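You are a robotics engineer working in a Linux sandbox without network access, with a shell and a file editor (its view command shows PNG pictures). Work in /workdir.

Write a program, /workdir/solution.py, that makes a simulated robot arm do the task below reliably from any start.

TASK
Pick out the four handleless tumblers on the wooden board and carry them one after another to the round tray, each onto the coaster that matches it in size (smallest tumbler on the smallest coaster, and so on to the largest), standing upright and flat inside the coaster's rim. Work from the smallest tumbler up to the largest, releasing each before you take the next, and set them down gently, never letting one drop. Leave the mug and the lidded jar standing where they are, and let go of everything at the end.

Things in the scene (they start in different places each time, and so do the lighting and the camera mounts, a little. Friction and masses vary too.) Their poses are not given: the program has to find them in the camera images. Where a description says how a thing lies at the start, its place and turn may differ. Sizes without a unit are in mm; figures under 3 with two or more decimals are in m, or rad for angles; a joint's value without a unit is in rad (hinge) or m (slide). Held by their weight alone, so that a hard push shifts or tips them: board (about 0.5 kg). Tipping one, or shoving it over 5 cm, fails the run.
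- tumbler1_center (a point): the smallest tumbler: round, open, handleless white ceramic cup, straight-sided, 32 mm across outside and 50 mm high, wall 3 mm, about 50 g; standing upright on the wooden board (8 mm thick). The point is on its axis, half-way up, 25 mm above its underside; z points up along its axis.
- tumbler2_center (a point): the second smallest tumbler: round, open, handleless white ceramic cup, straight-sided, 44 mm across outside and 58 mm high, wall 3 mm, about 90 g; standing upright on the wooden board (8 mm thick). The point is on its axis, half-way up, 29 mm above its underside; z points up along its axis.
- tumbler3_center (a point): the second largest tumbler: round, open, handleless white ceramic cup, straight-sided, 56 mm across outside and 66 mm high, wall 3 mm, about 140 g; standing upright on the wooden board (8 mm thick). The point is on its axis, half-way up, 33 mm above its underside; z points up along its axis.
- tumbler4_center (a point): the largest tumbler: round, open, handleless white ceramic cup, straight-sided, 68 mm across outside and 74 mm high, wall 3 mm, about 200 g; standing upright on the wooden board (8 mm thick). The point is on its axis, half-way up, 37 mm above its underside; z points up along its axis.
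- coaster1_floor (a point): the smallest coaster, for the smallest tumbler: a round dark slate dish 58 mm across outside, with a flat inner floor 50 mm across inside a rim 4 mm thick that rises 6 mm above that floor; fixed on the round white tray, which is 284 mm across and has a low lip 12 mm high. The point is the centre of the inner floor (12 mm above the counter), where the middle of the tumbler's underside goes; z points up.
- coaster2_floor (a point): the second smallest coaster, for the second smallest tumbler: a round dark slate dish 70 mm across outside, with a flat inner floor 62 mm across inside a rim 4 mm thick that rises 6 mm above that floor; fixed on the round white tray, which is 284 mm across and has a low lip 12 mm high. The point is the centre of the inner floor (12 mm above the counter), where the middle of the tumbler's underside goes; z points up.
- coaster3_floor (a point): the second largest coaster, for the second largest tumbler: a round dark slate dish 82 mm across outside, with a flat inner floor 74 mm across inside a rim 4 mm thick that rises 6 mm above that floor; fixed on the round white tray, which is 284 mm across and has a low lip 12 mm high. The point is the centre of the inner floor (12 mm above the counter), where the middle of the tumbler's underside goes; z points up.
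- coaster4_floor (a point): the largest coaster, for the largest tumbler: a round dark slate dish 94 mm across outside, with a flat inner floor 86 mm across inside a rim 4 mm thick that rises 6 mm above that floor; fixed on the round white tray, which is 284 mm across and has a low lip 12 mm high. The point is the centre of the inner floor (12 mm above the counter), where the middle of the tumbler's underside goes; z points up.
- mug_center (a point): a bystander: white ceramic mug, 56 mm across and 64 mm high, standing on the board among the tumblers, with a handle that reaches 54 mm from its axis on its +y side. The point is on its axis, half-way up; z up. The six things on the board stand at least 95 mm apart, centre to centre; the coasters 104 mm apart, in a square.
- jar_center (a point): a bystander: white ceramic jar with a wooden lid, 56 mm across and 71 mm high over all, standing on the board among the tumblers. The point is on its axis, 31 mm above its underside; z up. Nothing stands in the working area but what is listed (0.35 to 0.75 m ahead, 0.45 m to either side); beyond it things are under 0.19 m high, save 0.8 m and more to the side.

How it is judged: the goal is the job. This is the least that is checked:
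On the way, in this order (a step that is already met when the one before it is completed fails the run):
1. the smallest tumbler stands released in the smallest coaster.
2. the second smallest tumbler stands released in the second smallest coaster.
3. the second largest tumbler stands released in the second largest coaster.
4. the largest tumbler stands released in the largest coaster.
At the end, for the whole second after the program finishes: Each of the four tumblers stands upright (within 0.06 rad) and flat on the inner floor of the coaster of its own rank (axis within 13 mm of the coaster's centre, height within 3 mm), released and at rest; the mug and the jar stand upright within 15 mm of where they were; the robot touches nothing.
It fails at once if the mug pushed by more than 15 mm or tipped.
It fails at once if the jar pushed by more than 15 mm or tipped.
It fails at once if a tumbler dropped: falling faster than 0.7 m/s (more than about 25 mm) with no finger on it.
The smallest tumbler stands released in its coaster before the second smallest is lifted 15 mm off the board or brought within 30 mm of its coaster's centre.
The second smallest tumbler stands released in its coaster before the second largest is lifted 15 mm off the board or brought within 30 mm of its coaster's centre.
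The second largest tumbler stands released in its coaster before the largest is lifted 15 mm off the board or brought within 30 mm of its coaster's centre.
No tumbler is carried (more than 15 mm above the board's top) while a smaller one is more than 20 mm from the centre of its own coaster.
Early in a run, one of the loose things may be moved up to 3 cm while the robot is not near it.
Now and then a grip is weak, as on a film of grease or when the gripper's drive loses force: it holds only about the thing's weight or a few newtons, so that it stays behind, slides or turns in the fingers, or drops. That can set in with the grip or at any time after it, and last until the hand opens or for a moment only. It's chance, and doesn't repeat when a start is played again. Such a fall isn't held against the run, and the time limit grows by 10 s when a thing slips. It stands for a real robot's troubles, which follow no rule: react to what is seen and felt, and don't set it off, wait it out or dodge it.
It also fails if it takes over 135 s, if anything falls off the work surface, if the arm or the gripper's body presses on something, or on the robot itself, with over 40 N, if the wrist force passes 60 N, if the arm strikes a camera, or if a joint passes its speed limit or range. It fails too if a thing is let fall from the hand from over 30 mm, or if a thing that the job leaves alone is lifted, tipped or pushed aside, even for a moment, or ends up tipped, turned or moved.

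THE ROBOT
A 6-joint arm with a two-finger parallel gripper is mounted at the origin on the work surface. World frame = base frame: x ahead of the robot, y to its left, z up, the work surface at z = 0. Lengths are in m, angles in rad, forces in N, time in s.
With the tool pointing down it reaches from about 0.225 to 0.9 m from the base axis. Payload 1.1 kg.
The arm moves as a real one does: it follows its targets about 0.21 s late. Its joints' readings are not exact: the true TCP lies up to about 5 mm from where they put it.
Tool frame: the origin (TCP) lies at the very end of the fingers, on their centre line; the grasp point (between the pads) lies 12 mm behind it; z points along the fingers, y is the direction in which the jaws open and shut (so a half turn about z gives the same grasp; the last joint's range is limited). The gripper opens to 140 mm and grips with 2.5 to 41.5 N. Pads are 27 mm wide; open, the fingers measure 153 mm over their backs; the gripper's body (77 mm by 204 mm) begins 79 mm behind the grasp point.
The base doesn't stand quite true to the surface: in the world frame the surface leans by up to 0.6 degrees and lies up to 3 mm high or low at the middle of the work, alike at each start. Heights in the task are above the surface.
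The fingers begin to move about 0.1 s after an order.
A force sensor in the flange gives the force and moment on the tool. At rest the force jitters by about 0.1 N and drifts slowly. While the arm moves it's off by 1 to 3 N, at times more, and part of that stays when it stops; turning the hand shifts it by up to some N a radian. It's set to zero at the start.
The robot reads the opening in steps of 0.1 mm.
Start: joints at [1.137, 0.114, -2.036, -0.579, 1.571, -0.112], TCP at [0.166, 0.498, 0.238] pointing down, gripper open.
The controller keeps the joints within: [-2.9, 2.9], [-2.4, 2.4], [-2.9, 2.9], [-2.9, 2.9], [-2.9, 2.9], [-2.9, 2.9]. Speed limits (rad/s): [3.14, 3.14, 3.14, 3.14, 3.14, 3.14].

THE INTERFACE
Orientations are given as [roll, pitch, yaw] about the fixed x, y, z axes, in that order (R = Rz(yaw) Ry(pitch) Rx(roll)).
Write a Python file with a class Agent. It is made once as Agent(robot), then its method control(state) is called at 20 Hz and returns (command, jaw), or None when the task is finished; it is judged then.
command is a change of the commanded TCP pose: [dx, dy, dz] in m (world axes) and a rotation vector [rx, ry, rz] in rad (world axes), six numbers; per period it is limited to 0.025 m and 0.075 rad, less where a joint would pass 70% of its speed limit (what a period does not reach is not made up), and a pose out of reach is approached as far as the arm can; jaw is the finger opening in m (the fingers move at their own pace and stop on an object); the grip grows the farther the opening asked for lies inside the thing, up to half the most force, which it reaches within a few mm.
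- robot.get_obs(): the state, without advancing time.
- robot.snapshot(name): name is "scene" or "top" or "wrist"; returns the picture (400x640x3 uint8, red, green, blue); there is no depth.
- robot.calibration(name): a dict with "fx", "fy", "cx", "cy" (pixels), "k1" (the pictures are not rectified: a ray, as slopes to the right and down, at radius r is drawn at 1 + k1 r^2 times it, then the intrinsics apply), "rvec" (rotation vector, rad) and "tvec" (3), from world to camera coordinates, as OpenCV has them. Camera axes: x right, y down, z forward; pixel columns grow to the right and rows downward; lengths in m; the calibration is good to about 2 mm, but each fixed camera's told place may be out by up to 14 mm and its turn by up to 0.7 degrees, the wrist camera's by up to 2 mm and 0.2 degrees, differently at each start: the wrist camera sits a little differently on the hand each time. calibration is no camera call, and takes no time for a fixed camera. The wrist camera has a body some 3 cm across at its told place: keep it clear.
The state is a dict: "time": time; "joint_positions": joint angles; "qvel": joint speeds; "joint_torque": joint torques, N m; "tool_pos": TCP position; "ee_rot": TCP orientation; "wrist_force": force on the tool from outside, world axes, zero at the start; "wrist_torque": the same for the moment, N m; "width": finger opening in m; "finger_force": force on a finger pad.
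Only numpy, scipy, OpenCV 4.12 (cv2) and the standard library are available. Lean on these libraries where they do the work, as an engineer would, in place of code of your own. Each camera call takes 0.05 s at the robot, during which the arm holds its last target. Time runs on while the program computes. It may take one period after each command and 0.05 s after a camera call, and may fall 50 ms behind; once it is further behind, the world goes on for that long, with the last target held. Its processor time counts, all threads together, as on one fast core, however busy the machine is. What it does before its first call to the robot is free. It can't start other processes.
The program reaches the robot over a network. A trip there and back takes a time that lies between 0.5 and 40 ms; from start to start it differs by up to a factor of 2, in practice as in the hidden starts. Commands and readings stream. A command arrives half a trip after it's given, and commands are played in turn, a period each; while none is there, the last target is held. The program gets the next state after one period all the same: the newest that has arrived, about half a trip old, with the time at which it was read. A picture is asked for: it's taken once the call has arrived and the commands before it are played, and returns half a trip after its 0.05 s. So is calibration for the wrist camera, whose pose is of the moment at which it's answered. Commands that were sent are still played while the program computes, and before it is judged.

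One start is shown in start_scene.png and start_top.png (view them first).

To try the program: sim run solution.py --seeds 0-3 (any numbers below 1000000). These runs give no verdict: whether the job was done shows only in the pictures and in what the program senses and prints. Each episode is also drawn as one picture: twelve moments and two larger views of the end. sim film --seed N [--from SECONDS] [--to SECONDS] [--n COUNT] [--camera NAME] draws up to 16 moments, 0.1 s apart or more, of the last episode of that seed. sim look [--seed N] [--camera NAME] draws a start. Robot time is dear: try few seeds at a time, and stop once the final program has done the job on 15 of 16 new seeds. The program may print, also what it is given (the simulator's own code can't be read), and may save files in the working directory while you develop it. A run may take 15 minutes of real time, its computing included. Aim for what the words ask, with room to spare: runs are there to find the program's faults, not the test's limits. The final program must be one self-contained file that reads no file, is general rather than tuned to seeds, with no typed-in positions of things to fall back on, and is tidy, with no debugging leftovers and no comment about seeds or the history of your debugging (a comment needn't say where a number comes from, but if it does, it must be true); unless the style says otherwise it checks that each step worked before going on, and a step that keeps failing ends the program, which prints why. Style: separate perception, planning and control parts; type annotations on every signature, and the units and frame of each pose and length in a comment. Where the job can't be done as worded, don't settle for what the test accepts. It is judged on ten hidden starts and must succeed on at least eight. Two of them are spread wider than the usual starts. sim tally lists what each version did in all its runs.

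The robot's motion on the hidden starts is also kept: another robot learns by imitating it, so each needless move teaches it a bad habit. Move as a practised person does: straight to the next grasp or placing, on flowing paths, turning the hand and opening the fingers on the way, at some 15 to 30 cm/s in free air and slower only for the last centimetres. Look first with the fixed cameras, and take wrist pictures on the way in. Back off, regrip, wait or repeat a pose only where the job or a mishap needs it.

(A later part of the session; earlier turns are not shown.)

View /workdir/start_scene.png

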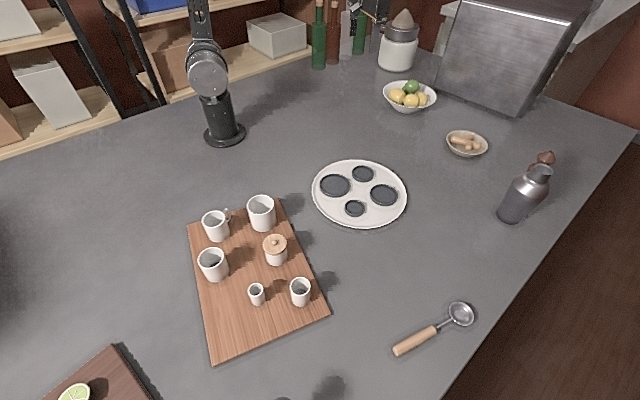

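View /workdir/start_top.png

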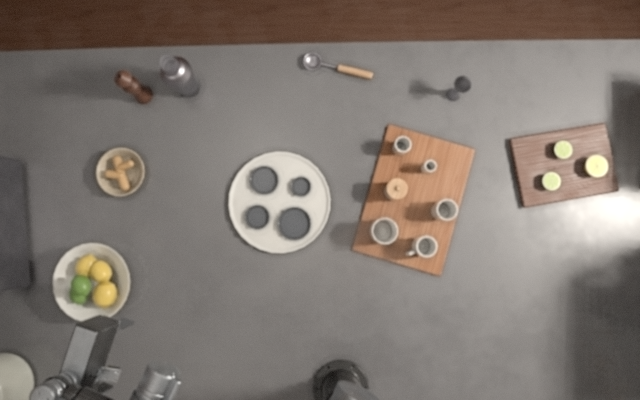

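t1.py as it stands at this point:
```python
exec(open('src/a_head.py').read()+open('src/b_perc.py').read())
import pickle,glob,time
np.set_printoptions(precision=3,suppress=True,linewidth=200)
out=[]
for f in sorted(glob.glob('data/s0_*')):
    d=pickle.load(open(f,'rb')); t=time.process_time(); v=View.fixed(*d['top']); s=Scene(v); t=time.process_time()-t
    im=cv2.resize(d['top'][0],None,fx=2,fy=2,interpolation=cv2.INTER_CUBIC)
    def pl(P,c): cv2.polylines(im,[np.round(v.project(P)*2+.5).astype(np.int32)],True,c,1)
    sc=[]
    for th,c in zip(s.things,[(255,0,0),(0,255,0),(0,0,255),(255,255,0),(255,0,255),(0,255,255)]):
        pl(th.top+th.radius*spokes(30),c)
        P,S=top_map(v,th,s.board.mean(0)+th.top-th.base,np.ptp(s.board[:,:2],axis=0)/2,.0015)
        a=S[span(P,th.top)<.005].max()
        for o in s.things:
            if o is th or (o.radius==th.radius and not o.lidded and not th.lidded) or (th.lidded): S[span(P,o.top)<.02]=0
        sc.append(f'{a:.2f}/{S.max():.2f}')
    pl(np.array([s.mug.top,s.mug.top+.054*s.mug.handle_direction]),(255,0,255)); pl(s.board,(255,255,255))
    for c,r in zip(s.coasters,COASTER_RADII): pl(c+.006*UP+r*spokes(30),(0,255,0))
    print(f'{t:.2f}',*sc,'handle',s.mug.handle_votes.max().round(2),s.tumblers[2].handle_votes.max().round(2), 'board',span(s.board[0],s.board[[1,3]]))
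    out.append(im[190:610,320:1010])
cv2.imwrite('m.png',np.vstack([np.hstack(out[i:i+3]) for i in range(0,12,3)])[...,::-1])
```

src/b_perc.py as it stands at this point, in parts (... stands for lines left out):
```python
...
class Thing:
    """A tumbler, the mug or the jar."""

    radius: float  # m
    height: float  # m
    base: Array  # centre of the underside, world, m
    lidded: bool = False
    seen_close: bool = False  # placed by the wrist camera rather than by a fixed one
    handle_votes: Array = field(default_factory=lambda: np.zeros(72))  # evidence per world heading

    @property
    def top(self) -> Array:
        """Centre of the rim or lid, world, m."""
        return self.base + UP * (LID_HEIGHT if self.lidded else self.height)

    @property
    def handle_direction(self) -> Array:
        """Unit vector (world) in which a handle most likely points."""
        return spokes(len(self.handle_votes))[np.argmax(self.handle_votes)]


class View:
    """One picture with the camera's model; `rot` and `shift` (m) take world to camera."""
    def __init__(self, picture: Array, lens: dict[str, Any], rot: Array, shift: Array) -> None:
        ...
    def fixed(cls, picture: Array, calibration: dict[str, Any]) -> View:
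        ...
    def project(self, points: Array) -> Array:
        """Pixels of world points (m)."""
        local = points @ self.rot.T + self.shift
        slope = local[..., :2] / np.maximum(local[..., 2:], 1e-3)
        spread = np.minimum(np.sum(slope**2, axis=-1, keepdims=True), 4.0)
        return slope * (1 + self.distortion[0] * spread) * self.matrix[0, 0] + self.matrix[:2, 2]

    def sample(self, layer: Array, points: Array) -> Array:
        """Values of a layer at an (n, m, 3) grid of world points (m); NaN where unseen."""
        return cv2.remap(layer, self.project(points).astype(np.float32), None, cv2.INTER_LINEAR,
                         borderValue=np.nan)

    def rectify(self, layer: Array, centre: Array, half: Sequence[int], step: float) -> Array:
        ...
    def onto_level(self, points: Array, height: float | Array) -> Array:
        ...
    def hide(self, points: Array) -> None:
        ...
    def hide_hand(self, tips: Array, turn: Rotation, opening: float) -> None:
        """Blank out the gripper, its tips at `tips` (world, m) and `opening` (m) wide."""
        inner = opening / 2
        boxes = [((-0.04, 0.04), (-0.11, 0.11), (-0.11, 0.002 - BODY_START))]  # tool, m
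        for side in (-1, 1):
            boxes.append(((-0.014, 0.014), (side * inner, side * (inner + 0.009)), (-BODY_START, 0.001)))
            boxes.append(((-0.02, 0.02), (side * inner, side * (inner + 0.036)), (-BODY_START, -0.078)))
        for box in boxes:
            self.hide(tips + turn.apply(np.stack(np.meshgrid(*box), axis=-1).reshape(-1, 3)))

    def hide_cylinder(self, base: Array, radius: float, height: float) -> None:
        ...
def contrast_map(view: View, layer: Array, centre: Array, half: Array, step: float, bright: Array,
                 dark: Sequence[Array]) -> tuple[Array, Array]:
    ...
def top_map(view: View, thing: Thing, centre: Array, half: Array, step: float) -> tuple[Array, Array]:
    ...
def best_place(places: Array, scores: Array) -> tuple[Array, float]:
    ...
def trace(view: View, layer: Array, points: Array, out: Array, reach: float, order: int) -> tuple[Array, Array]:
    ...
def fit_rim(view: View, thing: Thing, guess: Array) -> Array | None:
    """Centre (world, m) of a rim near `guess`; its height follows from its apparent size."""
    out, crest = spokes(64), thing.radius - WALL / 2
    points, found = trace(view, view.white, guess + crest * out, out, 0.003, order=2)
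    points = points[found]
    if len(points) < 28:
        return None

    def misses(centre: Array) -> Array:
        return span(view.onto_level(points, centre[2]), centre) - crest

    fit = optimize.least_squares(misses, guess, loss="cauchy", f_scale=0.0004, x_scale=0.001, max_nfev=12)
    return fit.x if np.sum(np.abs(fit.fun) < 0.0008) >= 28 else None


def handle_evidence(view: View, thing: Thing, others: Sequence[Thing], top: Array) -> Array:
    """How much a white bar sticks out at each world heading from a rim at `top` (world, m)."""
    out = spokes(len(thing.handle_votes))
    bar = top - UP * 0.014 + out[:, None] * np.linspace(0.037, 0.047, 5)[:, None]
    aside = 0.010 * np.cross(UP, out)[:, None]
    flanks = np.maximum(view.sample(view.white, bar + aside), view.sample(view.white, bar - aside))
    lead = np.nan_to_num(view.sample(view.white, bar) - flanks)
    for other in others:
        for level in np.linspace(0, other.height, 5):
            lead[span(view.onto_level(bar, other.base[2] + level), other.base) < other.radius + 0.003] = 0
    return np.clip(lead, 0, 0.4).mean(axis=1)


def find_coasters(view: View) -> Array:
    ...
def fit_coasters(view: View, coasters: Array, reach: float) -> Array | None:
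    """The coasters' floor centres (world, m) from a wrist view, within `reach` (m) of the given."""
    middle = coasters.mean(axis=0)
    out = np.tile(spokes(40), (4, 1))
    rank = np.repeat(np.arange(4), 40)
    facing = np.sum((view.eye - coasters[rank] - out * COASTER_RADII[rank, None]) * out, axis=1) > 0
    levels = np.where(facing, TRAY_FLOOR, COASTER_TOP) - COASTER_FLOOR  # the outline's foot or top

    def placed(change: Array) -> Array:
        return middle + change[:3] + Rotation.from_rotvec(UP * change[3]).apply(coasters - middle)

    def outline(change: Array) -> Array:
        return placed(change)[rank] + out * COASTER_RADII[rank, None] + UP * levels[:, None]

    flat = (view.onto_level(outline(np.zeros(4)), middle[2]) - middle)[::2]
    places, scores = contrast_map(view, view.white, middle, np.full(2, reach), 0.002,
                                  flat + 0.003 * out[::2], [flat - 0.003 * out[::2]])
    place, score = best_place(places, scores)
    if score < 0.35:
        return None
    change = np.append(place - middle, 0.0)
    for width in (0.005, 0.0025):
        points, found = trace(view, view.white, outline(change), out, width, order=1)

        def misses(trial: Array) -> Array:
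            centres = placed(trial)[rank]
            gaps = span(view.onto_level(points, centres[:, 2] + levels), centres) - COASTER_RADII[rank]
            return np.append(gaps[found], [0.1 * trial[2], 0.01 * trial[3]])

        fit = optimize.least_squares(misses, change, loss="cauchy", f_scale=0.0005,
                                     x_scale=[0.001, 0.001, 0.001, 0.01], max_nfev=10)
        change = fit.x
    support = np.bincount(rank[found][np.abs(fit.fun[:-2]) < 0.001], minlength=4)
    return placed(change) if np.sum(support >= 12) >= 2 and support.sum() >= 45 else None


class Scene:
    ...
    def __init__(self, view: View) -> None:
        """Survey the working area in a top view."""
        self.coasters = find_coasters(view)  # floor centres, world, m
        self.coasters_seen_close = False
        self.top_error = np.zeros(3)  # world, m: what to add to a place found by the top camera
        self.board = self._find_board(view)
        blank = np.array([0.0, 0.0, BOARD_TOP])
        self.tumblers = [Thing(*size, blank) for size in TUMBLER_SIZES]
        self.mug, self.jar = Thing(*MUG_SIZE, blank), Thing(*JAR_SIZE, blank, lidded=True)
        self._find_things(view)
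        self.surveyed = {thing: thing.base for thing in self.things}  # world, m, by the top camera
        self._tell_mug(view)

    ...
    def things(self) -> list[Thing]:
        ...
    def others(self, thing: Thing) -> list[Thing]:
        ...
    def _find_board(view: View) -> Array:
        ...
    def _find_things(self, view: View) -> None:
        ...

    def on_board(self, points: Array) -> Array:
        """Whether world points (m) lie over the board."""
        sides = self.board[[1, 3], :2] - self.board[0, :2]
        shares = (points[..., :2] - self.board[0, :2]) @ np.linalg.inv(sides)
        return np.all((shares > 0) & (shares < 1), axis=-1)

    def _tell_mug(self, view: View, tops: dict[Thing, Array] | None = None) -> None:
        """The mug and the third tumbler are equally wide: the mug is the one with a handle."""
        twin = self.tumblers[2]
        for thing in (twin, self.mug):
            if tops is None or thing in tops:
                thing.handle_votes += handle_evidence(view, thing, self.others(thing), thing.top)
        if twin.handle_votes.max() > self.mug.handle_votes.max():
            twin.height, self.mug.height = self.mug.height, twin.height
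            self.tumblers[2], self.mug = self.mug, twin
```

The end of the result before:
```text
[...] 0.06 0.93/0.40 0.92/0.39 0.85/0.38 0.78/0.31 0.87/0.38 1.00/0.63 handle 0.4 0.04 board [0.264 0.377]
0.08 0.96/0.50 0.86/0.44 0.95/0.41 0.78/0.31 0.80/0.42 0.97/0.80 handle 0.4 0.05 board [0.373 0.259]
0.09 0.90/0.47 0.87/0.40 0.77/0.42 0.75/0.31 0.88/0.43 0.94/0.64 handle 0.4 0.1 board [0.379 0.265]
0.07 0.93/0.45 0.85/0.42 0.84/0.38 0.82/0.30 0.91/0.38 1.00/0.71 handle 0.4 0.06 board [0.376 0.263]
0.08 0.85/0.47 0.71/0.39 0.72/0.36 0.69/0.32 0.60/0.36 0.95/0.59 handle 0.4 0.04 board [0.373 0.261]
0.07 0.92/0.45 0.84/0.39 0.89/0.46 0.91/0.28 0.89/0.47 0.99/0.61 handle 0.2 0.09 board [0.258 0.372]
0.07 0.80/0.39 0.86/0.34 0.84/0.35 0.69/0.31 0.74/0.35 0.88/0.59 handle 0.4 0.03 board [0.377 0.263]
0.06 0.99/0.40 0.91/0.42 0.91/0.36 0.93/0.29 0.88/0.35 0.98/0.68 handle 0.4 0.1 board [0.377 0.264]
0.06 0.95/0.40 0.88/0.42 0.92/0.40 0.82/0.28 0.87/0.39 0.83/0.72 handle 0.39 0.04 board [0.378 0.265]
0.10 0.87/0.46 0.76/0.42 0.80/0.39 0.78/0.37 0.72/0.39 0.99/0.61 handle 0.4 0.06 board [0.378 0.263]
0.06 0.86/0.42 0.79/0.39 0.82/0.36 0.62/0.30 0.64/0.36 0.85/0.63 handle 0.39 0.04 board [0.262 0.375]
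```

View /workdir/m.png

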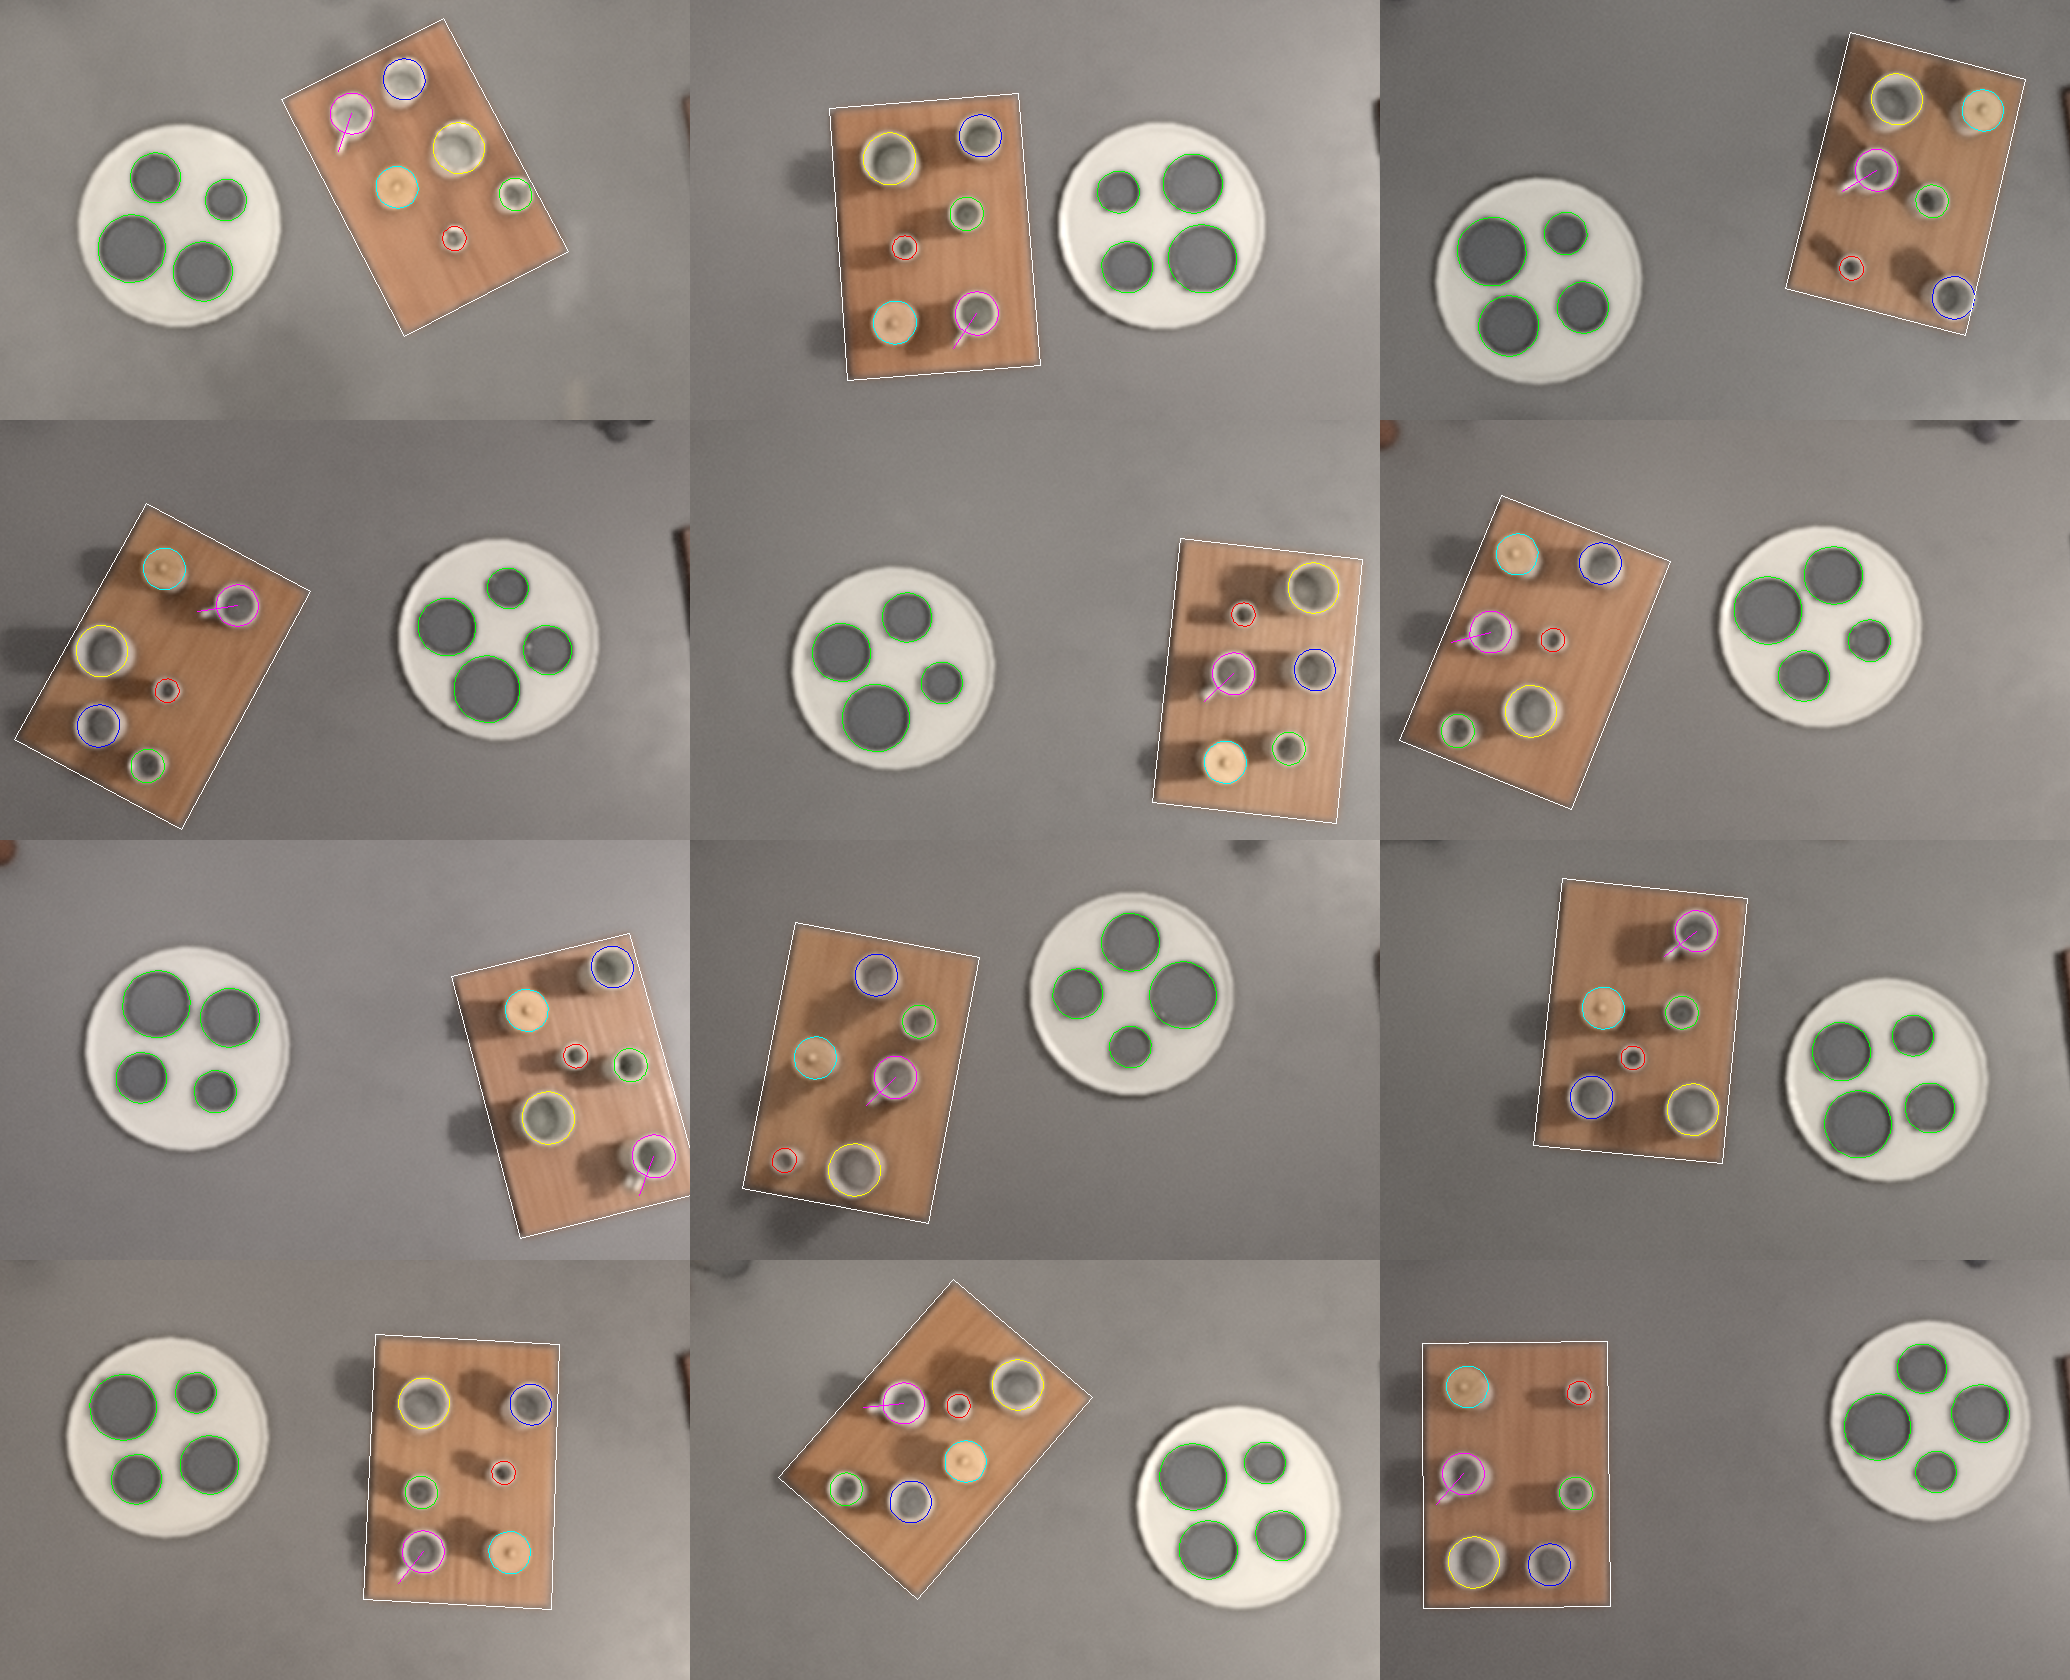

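```bash
cd /workdir; python3 - <<'E'
s=open('src/b_perc.py').read()
i=s.index('    def _tell_mug')
s=s[:i]+'''    def _tell_mug(self, view: View, visible: Sequence[Thing]) -> None:
        """The mug and the third tumbler are equally wide: the mug is the one with a handle."""
        twin = self.tumblers[2]
        for thing in (twin, self.mug):
            if thing in visible:
                thing.handle_votes.append(handle_evidence(view, thing, self.others(thing)))
        if twin.handle.max() > self.mug.handle.max():
            twin.height, self.mug.height = self.mug.height, twin.height
            self.tumblers[2], self.mug = self.mug, twin

    def track_things(self, view: View, wanted: Sequence[Thing]) -> list[Thing]:
        """Refine the places of the wanted things from a wrist view; returns those it shows."""
        found = []
        for thing in wanted:
            reach = 0.036 if any(each.seen_close for each in self.things) else 0.06
            top = find_top(view, thing, self.others(thing), reach)
            if top is None:
                continue
            found.append(thing)
            top = view.onto_level(top, 0.5 * (top[2] + thing.top[2]))
            thing.base = thing.base + top - thing.top
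            if not thing.seen_close:
                thing.seen_close = True
                self._correct_survey(thing.base - self.surveyed[thing])
        if len(self.tumblers[2].handle_votes) < 6:
            self._tell_mug(view, found)
        return found

    def track_coasters(self, view: View) -> bool:
        """Refine the coasters' places from a wrist view; returns whether it shows them."""
        coasters = fit_coasters(view, self.coasters, 0.008 if self.coasters_seen_close else 0.04)
        if coasters is not None:
            self.coasters, self.coasters_seen_close = coasters, True
        return coasters is not None

    def _correct_survey(self, error: Array) -> None:
        """Pass one more sample of the top camera's error (world, m) on to all that it placed."""
        self.error_samples.append(error)
        change = np.median(self.error_samples, axis=0) - self.top_error
        self.top_error = self.top_error + change
        self.board = self.board + change
        if not self.coasters_seen_close:
            self.coasters = self.coasters + change
        for thing in self.things:
            if not thing.seen_close:
                thing.base = thing.base + change


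'''
s=s.replace("self._tell_mug(view)\n","self._tell_mug(view, self.things)\n")
s=s.replace("        self.board = self._find_board(view)\n","        self.error_samples: list[Array] = []\n        self.board = self._find_board(view)  # corners, world, m\n")
s=s.replace("handle_votes: Array = field(default_factory=lambda: np.zeros(72))  # evidence per world heading","handle_votes: list[Array] = field(default_factory=list)  # per picture, evidence by world heading")
s=s.replace('''    @property
    def handle_direction''','''    @property
    def handle(self) -> Array:
        """Evidence for a handle at each of the world headings."""
        return np.mean(self.handle_votes, axis=0)

    @property
    def handle_direction''').replace("spokes(len(self.handle_votes))[np.argmax(self.handle_votes)]","spokes(len(self.handle))[np.argmax(ndimage.uniform_filter1d(self.handle, 3, mode=\"wrap\"))]")
s=s.replace('''others: Sequence[Thing], top: Array) -> Array:
    """How much a white bar sticks out at each world heading from a rim at `top` (world, m)."""
    out = spokes(len(thing.handle_votes))
    bar = top -''','''others: Sequence[Thing]) -> Array:
    """How much a white bar sticks out from a thing at each world heading."""
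    out = spokes(72)
    bar = thing.top -''')
s=s.replace('''def handle_evidence''','''def find_top(view: View, thing: Thing, others: Sequence[Thing], reach: float) -> Array | None:
    """Centre (world, m) of a thing's rim or lid in a wrist view, within `reach` (m) of its place."""
    if not view.shows(thing.top):
        return None
    for half in (0.005, reach) if thing.seen_close else (reach,):
        places, scores = top_map(view, thing, thing.top, np.full(2, half), 0.001)
        for other in others:
            scores[span(places, other.top) < thing.radius + other.radius - 0.01] = 0
        top, score = best_place(places, scores)
        if thing.lidded and score > 0.75:
            return top
        top = fit_rim(view, thing, top) if score > 0.45 and not thing.lidded else None
        if top is not None and abs(top[2] - thing.top[2]) < 0.018:
            return top
    return None


def find_held_rim(view: View, thing: Thing, expected: Array) -> Array | None:
    """Centre (world, m) of the rim of a tumbler between the fingers, at or below `expected`."""
    best, best_score = None, 0.35
    for slide in np.arange(0.0, 0.75 * thing.height, 0.007):
        top, score = best_place(*top_map(view, thing, expected - UP * slide, np.full(2, 0.007), 0.0007))
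        if score > best_score:
            best, best_score = top, score
        if score > 0.7:
            break
    return None if best is None else fit_rim(view, thing, best)


def handle_evidence''')
s=s.replace('''    def sample(self''','''    def shows(self, point: Array) -> bool:
        """Whether a world point (m) lies within the picture."""
        pixel = self.project(point)
        return bool(np.all((pixel > 0) & (pixel < self.white.shape[::-1])))

    def sample(self''')
open('src/b_perc.py','w').write(s)
E
cat > t2.py <<'E'
exec(open('src/a_head.py').read()+open('src/b_perc.py').read())
import pickle,glob,time
R=Rotation
np.set_printoptions(precision=1,suppress=True,linewidth=220)
log,pics=pickle.load(open(sorted(glob.glob('data/p1_*'))[-1],'rb'))
S={s['time']:s for s,_,_ in log}; S.update({p['o']['time']:p['o'] for p in pics})
T=np.array(sorted(S)); P=np.array([S[t]['tool_pos'] for t in T]); Q=Slerp(T,R.from_euler('xyz',[S[t]['ee_rot'] for t in T]))
def pose(t): return np.array([np.interp(t,T,P[:,i]) for i in range(3)]),Q(t).as_matrix()
c0=pics[1]['c'];Rc=R.from_rotvec(c0['rvec']).as_matrix();pp,Rt=pose(0.1)
Rct=Rc@Rt; tct=Rc@pp+c0['tvec']
s=Scene(View.fixed(pics[0]['im'],pics[0]['c']))
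out=[]
for p in pics[2:]:
    if p['n']!='wrist': continue
    t0=time.process_time()
    pp,Rt=pose(p['o']['time']-.05); Rw=Rct@Rt.T
    v=View(p['im'],c0,Rw,tct-Rw@pp); v.hide_hand(pp,R.from_matrix(Rt),p['o']['width'])
    held=p['o']['finger_force']>5; msg=''
    if held:
        r=find_held_rim(v,s.tumblers[0],pp+UP*.029); msg=f'held {None if r is None else 1e3*Rt.T@(r-pp)}'
        v.hide_cylinder(pp-UP*.021,.018,.05)
    f=s.track_things(v,s.things[held:]); t1=time.process_time()
    ok=s.track_coasters(v) if v.shows(s.coasters.mean(0)) else False; t2=time.process_time()
    print(f"{p['tag']:9s} {t1-t0:.3f} {t2-t1:.3f}",*[(t.base*1e3 if t in f else '-') for t in s.things],s.coasters[0]*1e3 if ok else '-',msg, '%.2f %.2f'%(s.mug.handle.max(),s.tumblers[2].handle.max()))
    if p['tag'] in('h140y-1.5','low','tray','traylow'):
        im=p['im'].copy(); im[np.isnan(v.white),1]//=2; im[np.isnan(v.white),0]|=64
        for th in f: cv2.polylines(im,[np.round(v.project(th.top+th.radius*spokes(30))).astype(np.int32)],True,(0,255,0),1)
        for c,r in zip(s.coasters,COASTER_RADII): cv2.polylines(im,[np.round(v.project(c+.006*UP+r*spokes(30))).astype(np.int32)],True,(0,255,0),1)
        out.append(cv2.resize(im,None,fx=1.5,fy=1.5))
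cv2.imwrite('m.png',np.vstack([np.hstack(out[i:i+2]) for i in range(0,4,2)])[...,::-1])
E
python3 t2.py
```

View /workdir/m.png

```text
fly       0.003 0.012 - - - - - - [553.  157.7  -2.6]  0.40 0.05
fly       0.003 0.009 - - - - - - -  0.40 0.05
fly       0.006 0.010 - - - - - - -  0.40 0.05
fly       0.009 0.010 - - - - - [544.3 -68.8   8. ] [546.1 157.8   0.8]  0.40 0.05
fly       0.011 0.010 - - - - - - [543.1 163.4   2.4]  0.40 0.05
fly       0.010 0.009 - [ 535.6 -232.4    6.5] - - - [543.3 -64.8   8. ] [540.7 165.6   3.7]  0.40 0.05
fly       0.018 0.010 - [ 534.6 -231.7    5.7] - [ 597.  -151.4    7. ] [649.1 -10.9   2.8] [544.3 -63.8   8. ] [539.5 167.4   4.7]  0.35 0.05
fly       0.023 0.010 [ 475.9 -150.7    4.4] [ 533.6 -234.1    5.2] [692.5 -85.3   5.8] [ 596.9 -155.3    5.8] [651.  -14.9  -0.6] [544.3 -68.8   8. ] [540.1 165.5   4.2]  0.32 0.05
fly       0.013 0.010 [ 474.3 -147.6    2.9] [ 532.8 -230.2    5. ] - [ 596.3 -151.6    5.5] - [544.3 -65.8   8. ] [535.4 176.5  -6.4]  0.32 0.05
fly       0.014 0.010 [ 473.5 -146.5    2.8] [ 532.4 -230.1    4.4] - [ 596.  -151.2    5.5] - [546.3 -66.8   8. ] [537.1 176.4  -2.1]  0.32 0.05
fly       0.012 0.010 [ 473.1 -145.7    2.9] [ 532.  -229.7    4.1] - [ 595.8 -150.9    5.6] - [545.3 -67.8   8. ] [536.3 170.6  11.2]  0.32 0.05
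fly       0.011 0.009 [ 472.9 -145.4    3. ] [ 531.8 -229.4    4.4] - [ 595.6 -150.8    5.9] - [545.3 -67.8   8. ] [536.  170.9  11.2]  0.32 0.05
h200      0.012 0.009 [ 473.  -145.3    3.4] [ 531.7 -229.4    4.5] - [ 595.5 -150.7    6.3] - [545.3 -67.8   8. ] [536.1 170.6  11.6]  0.32 0.05
side      0.011 0.009 [ 473.  -145.3    3.3] [ 531.7 -229.3    4.7] - [ 595.5 -150.7    6.5] - [544.3 -68.8   8. ] [536.1 170.9  11.2]  0.32 0.05
side      0.012 0.009 [ 473.  -145.7    3.3] [ 531.8 -229.4    4.7] - [ 595.5 -150.7    6.6] - [545.3 -67.8   8. ] [536.1 170.8  11. ]  0.32 0.05
side      0.018 0.010 [ 473.1 -145.1    2.6] [ 532.1 -228.8    4.5] - [ 595.9 -149.9    6.2] [647.5  -5.5   0.9] [546.3 -65.8   8. ] [536.6 172.2  10.1]  0.28 0.05
side      0.016 0.010 [ 473.2 -146.9    2.9] [ 532.1 -230.5    4.4] - [ 596.  -151.4    5.8] [647.3  -7.6   1.3] [546.3 -65.8   8. ] [536.2 172.5   5.8]  0.31 0.05
side      0.016 0.010 [ 473.6 -146.7    3.8] [ 532.2 -230.9    3.9] - [ 596.  -151.6    5.6] [647.3  -7.8   1.7] [545.3 -66.8   8. ] [536.4 174.9   0.3]  0.32 0.05
side      0.017 0.011 [ 473.2 -146.7    2.9] [ 532.1 -230.7    3.9] - [ 596.  -151.4    5.7] [647.2  -7.4   1.9] [545.3 -66.8   8. ] [535.6 177.5  -4.9]  0.33 0.05
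side      0.017 0.010 [ 472.9 -145.9    3.1] [ 531.8 -230.1    3.8] - [ 595.7 -151.     6. ] [647.   -5.6  -1.3] [546.3 -66.8   8. ] [535.1 180.5  -5.8]  0.30 0.05
side      0.013 0.010 [ 472.7 -145.     3. ] [ 531.5 -229.1    4.5] - [ 595.5 -150.6    6.4] - [544.3 -68.8   8. ] [535.9 170.7  11.6]  0.30 0.05
h140y1.5  0.020 0.000 [ 473.8 -149.6    3.8] - [692.3 -83.9   5.6] [ 596.2 -154.     6. ] [649.9  -9.4  -0.2] [544.3 -69.8   8. ] -  0.28 0.04
h140y-1.5 0.022 0.002 [ 476.7 -142.6    4.3] [ 535.3 -227.     5.8] [695.2 -78.8   5.8] [ 598.9 -149.1    6.1] [652.8  -0.8   0. ] [548.3 -69.8   8. ] -  0.25 0.04
h110      0.013 0.000 [ 472.8 -145.6    4.9] [ 531.7 -229.7    5.7] - [ 595.5 -151.1    6.4] - [545.3 -68.8   8. ] -  0.25 0.04
low       0.013 0.000 - [ 531.9 -230.4    6.1] - [ 595.9 -151.3    6.8] - - -  0.25 0.04
grip      0.017 0.000 - [ 531.9 -230.1    6.4] - [ 595.8 -151.3    6.9] - - - held None 0.25 0.04
up        0.014 0.000 - [ 531.7 -229.3    6.2] - [ 595.4 -151.     6.7] - [545.3 -68.8   8. ] - held None 0.25 0.04
carry     0.013 0.000 - [ 531.7 -229.4    5.9] - [ 595.5 -150.9    6.6] - [546.3 -67.8   8. ] - held None 0.25 0.04
carry     0.014 0.000 - [ 531.7 -229.8    5.4] - [ 595.5 -151.1    6.6] - [546.3 -67.8   8. ] - held None 0.25 0.04
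carry     0.015 0.010 - [ 531.9 -230.7    5. ] - [ 595.7 -151.5    6.4] - - - held None 0.25 0.04
carry     0.021 0.010 - [ 532.3 -231.3    5.5] - [ 596.2 -152.2    6.2] [647.4  -8.9   2.4] [545.3 -66.8   8. ] [536.7 168.9  11.3] held None 0.27 0.04
carry     0.021 0.010 - - [692.9 -79.9   6.1] [ 597.  -150.2    6.3] [647.9  -8.3   2.8] [546.3 -63.8   8. ] [537.  172.7  -0.1] held None 0.27 0.03
carry     0.024 0.010 - - [693.1 -82.4   6.8] [ 597.8 -152.9    7. ] [648.3 -12.6   2.6] - [538.9 168.9   0.3] held None 0.28 0.03
carry     0.012 0.010 - - - - [648.7 -13.5   3. ] - [539.7 166.8   1.1] held None 0.28 0.03
carry     0.014 0.010 - - - - [648.8 -14.    3. ] - [539.7 166.3   1.2] held None 0.28 0.03
tray      0.012 0.011 - - - - [649.  -14.1   3.1] - [539.6 166.1   2.5] held None 0.28 0.03
traylow   0.010 0.010 - - - - - - [542.1 165.2   4.4] held None 0.28 0.03
end       0.013 0.011 - - - - [649.  -14.    3.2] - [540.3 165.9   2.2]  0.28 0.03
```

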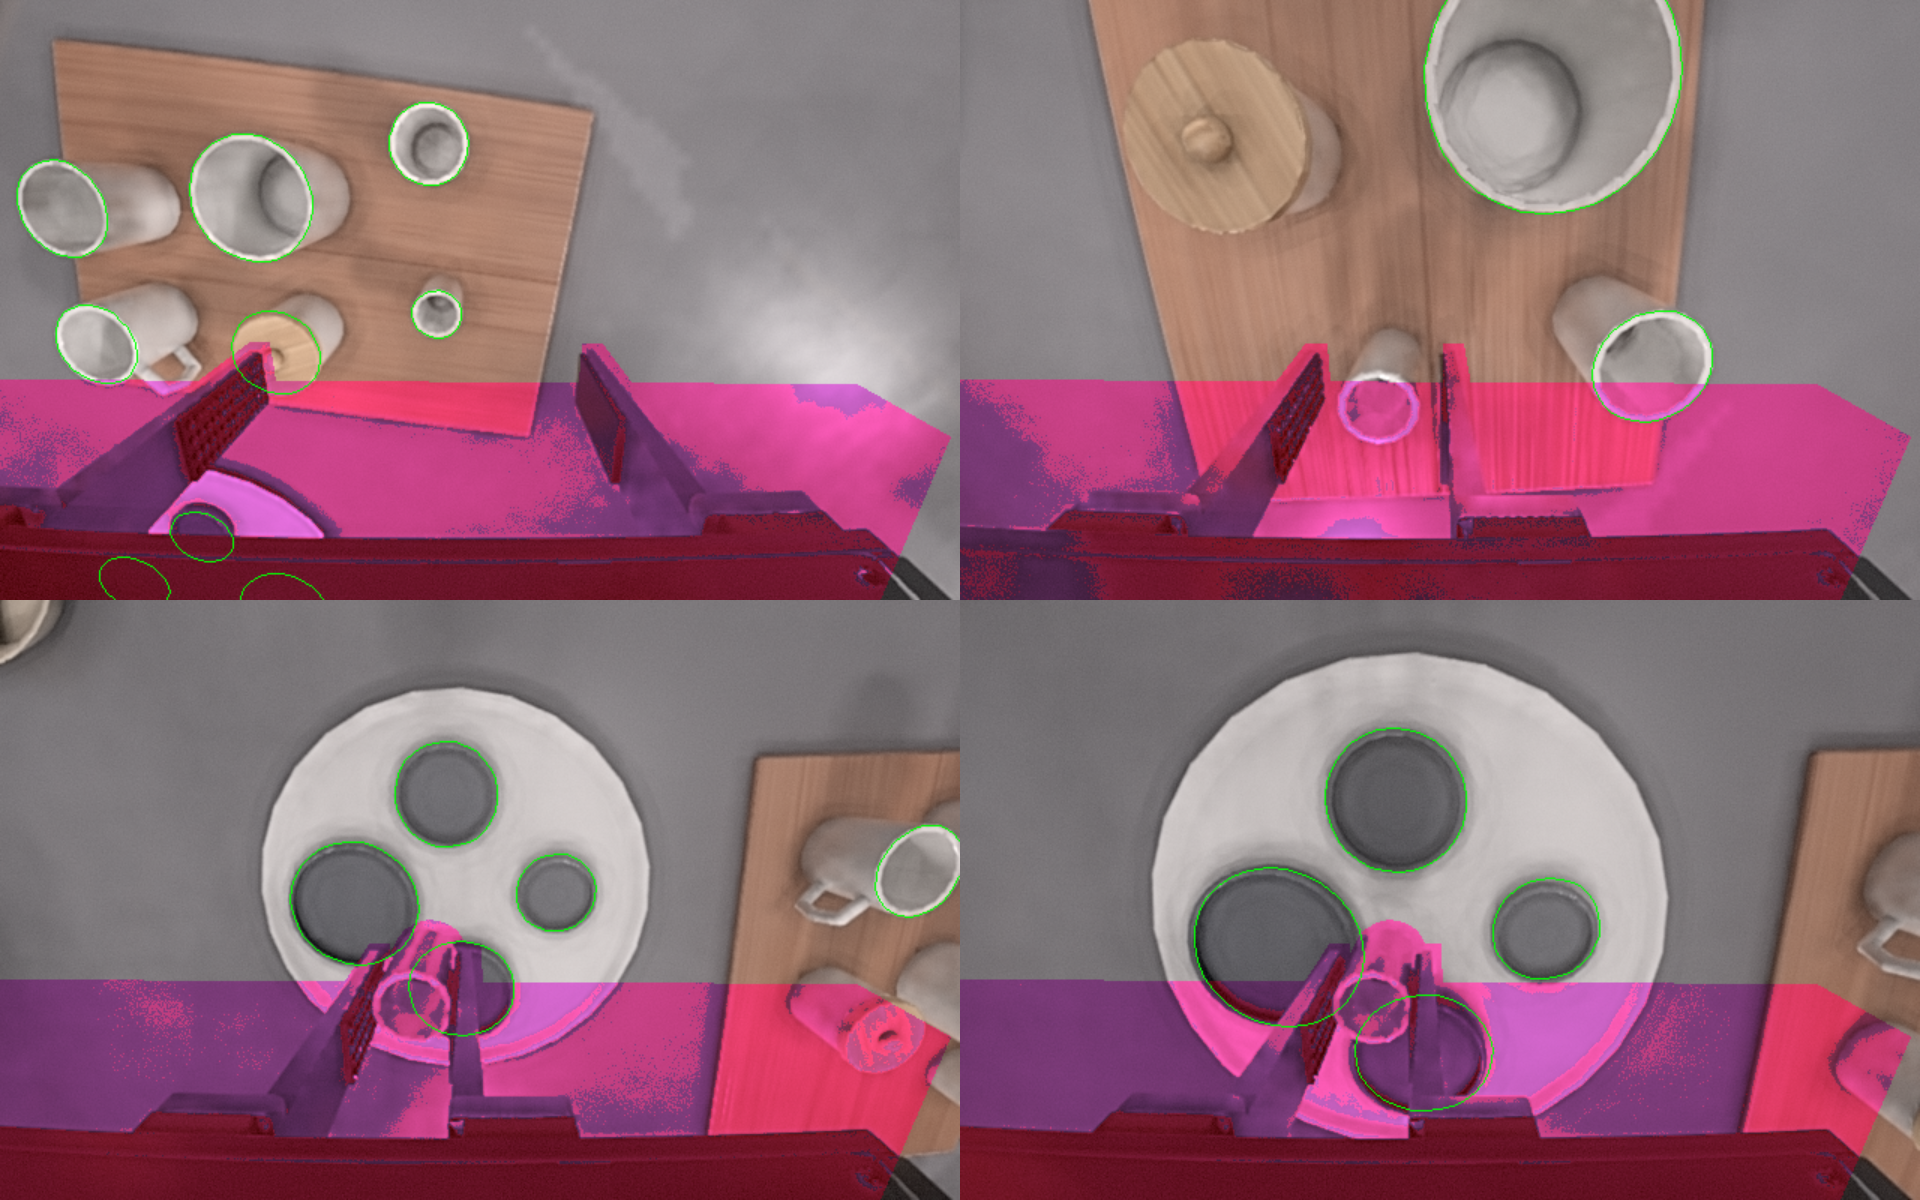

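```bash
cd /workdir; python3 - <<'E'
s=open('src/b_perc.py').read()
s=s.replace("[((-0.04, 0.04), (-0.11, 0.11), (-0.11, 0.002 - BODY_START))]","[((-0.04, 0.018), (-0.11, 0.11), (-0.12, -0.103))]")
s=s.replace("(-BODY_START, 0.001)))","(-0.105, 0.001)))")
s=s.replace("((-0.02, 0.02), (side * inner, side * (inner + 0.036)), (-BODY_START, -0.078))","((-0.02, 0.014), (side * inner, side * (inner + 0.036)), (-0.11, -0.096))")
s=s.replace("""    points = points[found]
    if len""","""    points = points[found]
    crest -= 0.2 * (view.eye[2] - guess[2]) / view.matrix[0, 0]  # the white inside draws the crest 0.2 px in
    if len""")
s=s.replace("change = np.append(place - middle, 0.0)","change = np.append(place - middle, [0.0, 0.0])  # shift (m), turn (rad), the edges' bias (m)")
s=s.replace("return np.append(gaps[found], [0.1 * trial[2], 0.01 * trial[3]])","return np.append(gaps[found] - trial[4], trial[2:] * [0.05, 0.01, 0.5])")
s=s.replace("x_scale=[0.001, 0.001, 0.001, 0.01]","x_scale=[0.001, 0.001, 0.001, 0.01, 0.001]").replace("fit.fun[:-2]","fit.fun[:-3]")
open('src/b_perc.py','w').write(s)
E
python3 t2.py | cut -c1-230 | awk 'NR%3==0 || /held/'
```

View /workdir/m.png

```text
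fly       0.007 0.011 - - - - - - [541.1 166.8  10.9]  0.40 0.05
fly       0.013 0.010 [ 476.7 -144.8    9.2] [ 534.  -226.8   10.1] - - - [543.3 -64.8   8. ] [539.4 166.1   8.4]  0.40 0.05
fly       0.014 0.010 [ 474.7 -145.4    7.5] [ 532.4 -227.5    8.6] - [ 595.6 -150.5    7.6] - [544.3 -65.8   8. ] [537.1 168.5   8.5]  0.32 0.05
fly       0.012 0.010 [ 474.2 -144.9    8. ] [ 532.  -228.1    7.9] - [ 595.4 -150.6    7.8] - [545.3 -67.8   8. ] [536.7 168.8  10.7]  0.32 0.05
side      0.014 0.010 [ 474.3 -145.1    7.9] [ 532.1 -228.2    8. ] - [ 595.3 -150.5    8.4] - [545.3 -67.8   8. ] [536.9 168.5  10.9]  0.32 0.05
side      0.017 0.010 [ 474.9 -145.2    8.4] [ 532.5 -228.9    7.2] - [ 595.8 -150.9    7.6] [646.7  -8.    3.8] [545.3 -66.8   8. ] [536.9 168.7   9.1]  0.33 0.05
side      0.014 0.010 [ 474.  -144.8    7.8] [ 531.8 -228.1    7.6] - [ 595.3 -150.5    8.3] - [544.3 -68.8   8. ] [536.7 168.8  10.9]  0.31 0.05
h110      0.014 0.000 [ 474.  -145.4    7.9] [ 531.9 -228.8    7.8] - [ 595.3 -151.     7.6] - [545.3 -68.8   8. ] -  0.27 0.04
grip      0.015 0.000 - [ 532.1 -229.3    7.5] - [ 595.7 -151.2    7.5] - - - held [ -1.3  -2.1 -28.7] 0.27 0.04
up        0.013 0.000 - [ 531.9 -228.7    7.7] - [ 595.3 -150.9    7.5] - [545.3 -68.8   8. ] - held [ -1.3  -2.1 -28.7] 0.27 0.04
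carry     0.011 0.000 - [ 531.9 -228.6    7.7] - [ 595.3 -150.9    7.6] - [546.3 -67.8   8. ] - held [ -1.5  -2.1 -28.3] 0.27 0.04
carry     0.012 0.000 - [ 531.9 -228.9    7.4] - [ 595.3 -150.9    7.6] - [546.3 -67.8   8. ] - held [ -1.3  -2.1 -28.6] 0.27 0.04
carry     0.013 0.010 - [ 532.2 -229.5    6.9] - [ 595.6 -151.2    7.4] - - [536.8 167.6  11.2] held [ -1.4  -2.  -28.5] 0.27 0.04
carry     0.022 0.010 - [ 532.7 -229.9    6.9] [691.6 -81.8   6.9] [ 596.  -151.5    7.3] [646.8  -9.    4.2] [545.3 -66.8   8. ] [537.3 167.3  10.7] held [ -1.1  -2.  -29. ] 0.28 0.03
carry     0.021 0.010 - [ 533.6 -228.1    7.1] [692.3 -79.    7.3] [ 596.9 -149.1    7.3] [647.5  -7.7   4.3] [546.3 -63.8   8. ] [538.1 169.7   9.3] held [ -1.3  -1.9 -28.6] 0.28 0.03
carry     0.020 0.010 - [ 534.2 -230.5    7.8] [692.4 -81.    8.2] [ 597.6 -151.7    7.7] [647.9 -11.6   4.1] [547.3 -64.8   8. ] [538.7 166.5   9. ] held [ -1.5  -2.  -28.3] 0.28 0.03
carry     0.014 0.009 - - - - [648.3 -12.1   4.4] [549.3 -62.8   8. ] [539.4 166.1   8.9] held [ -0.8  -1.9 -29.6] 0.28 0.03
carry     0.011 0.010 - - - - [648.5 -12.4   4.4] [547.3 -63.8   8. ] [539.7 165.9   9.3] held [ -0.6  -1.7 -30. ] 0.28 0.03
tray      0.013 0.010 - - - - [648.6 -12.5   4.5] [547.3 -63.8   8. ] [539.6 165.9   9.5] held [ -0.4  -1.6 -30.5] 0.28 0.03
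traylow   0.008 0.010 - - - - - - [540.  165.8   9.9] held [ -1.3  -1.9 -28.7] 0.28 0.03
```

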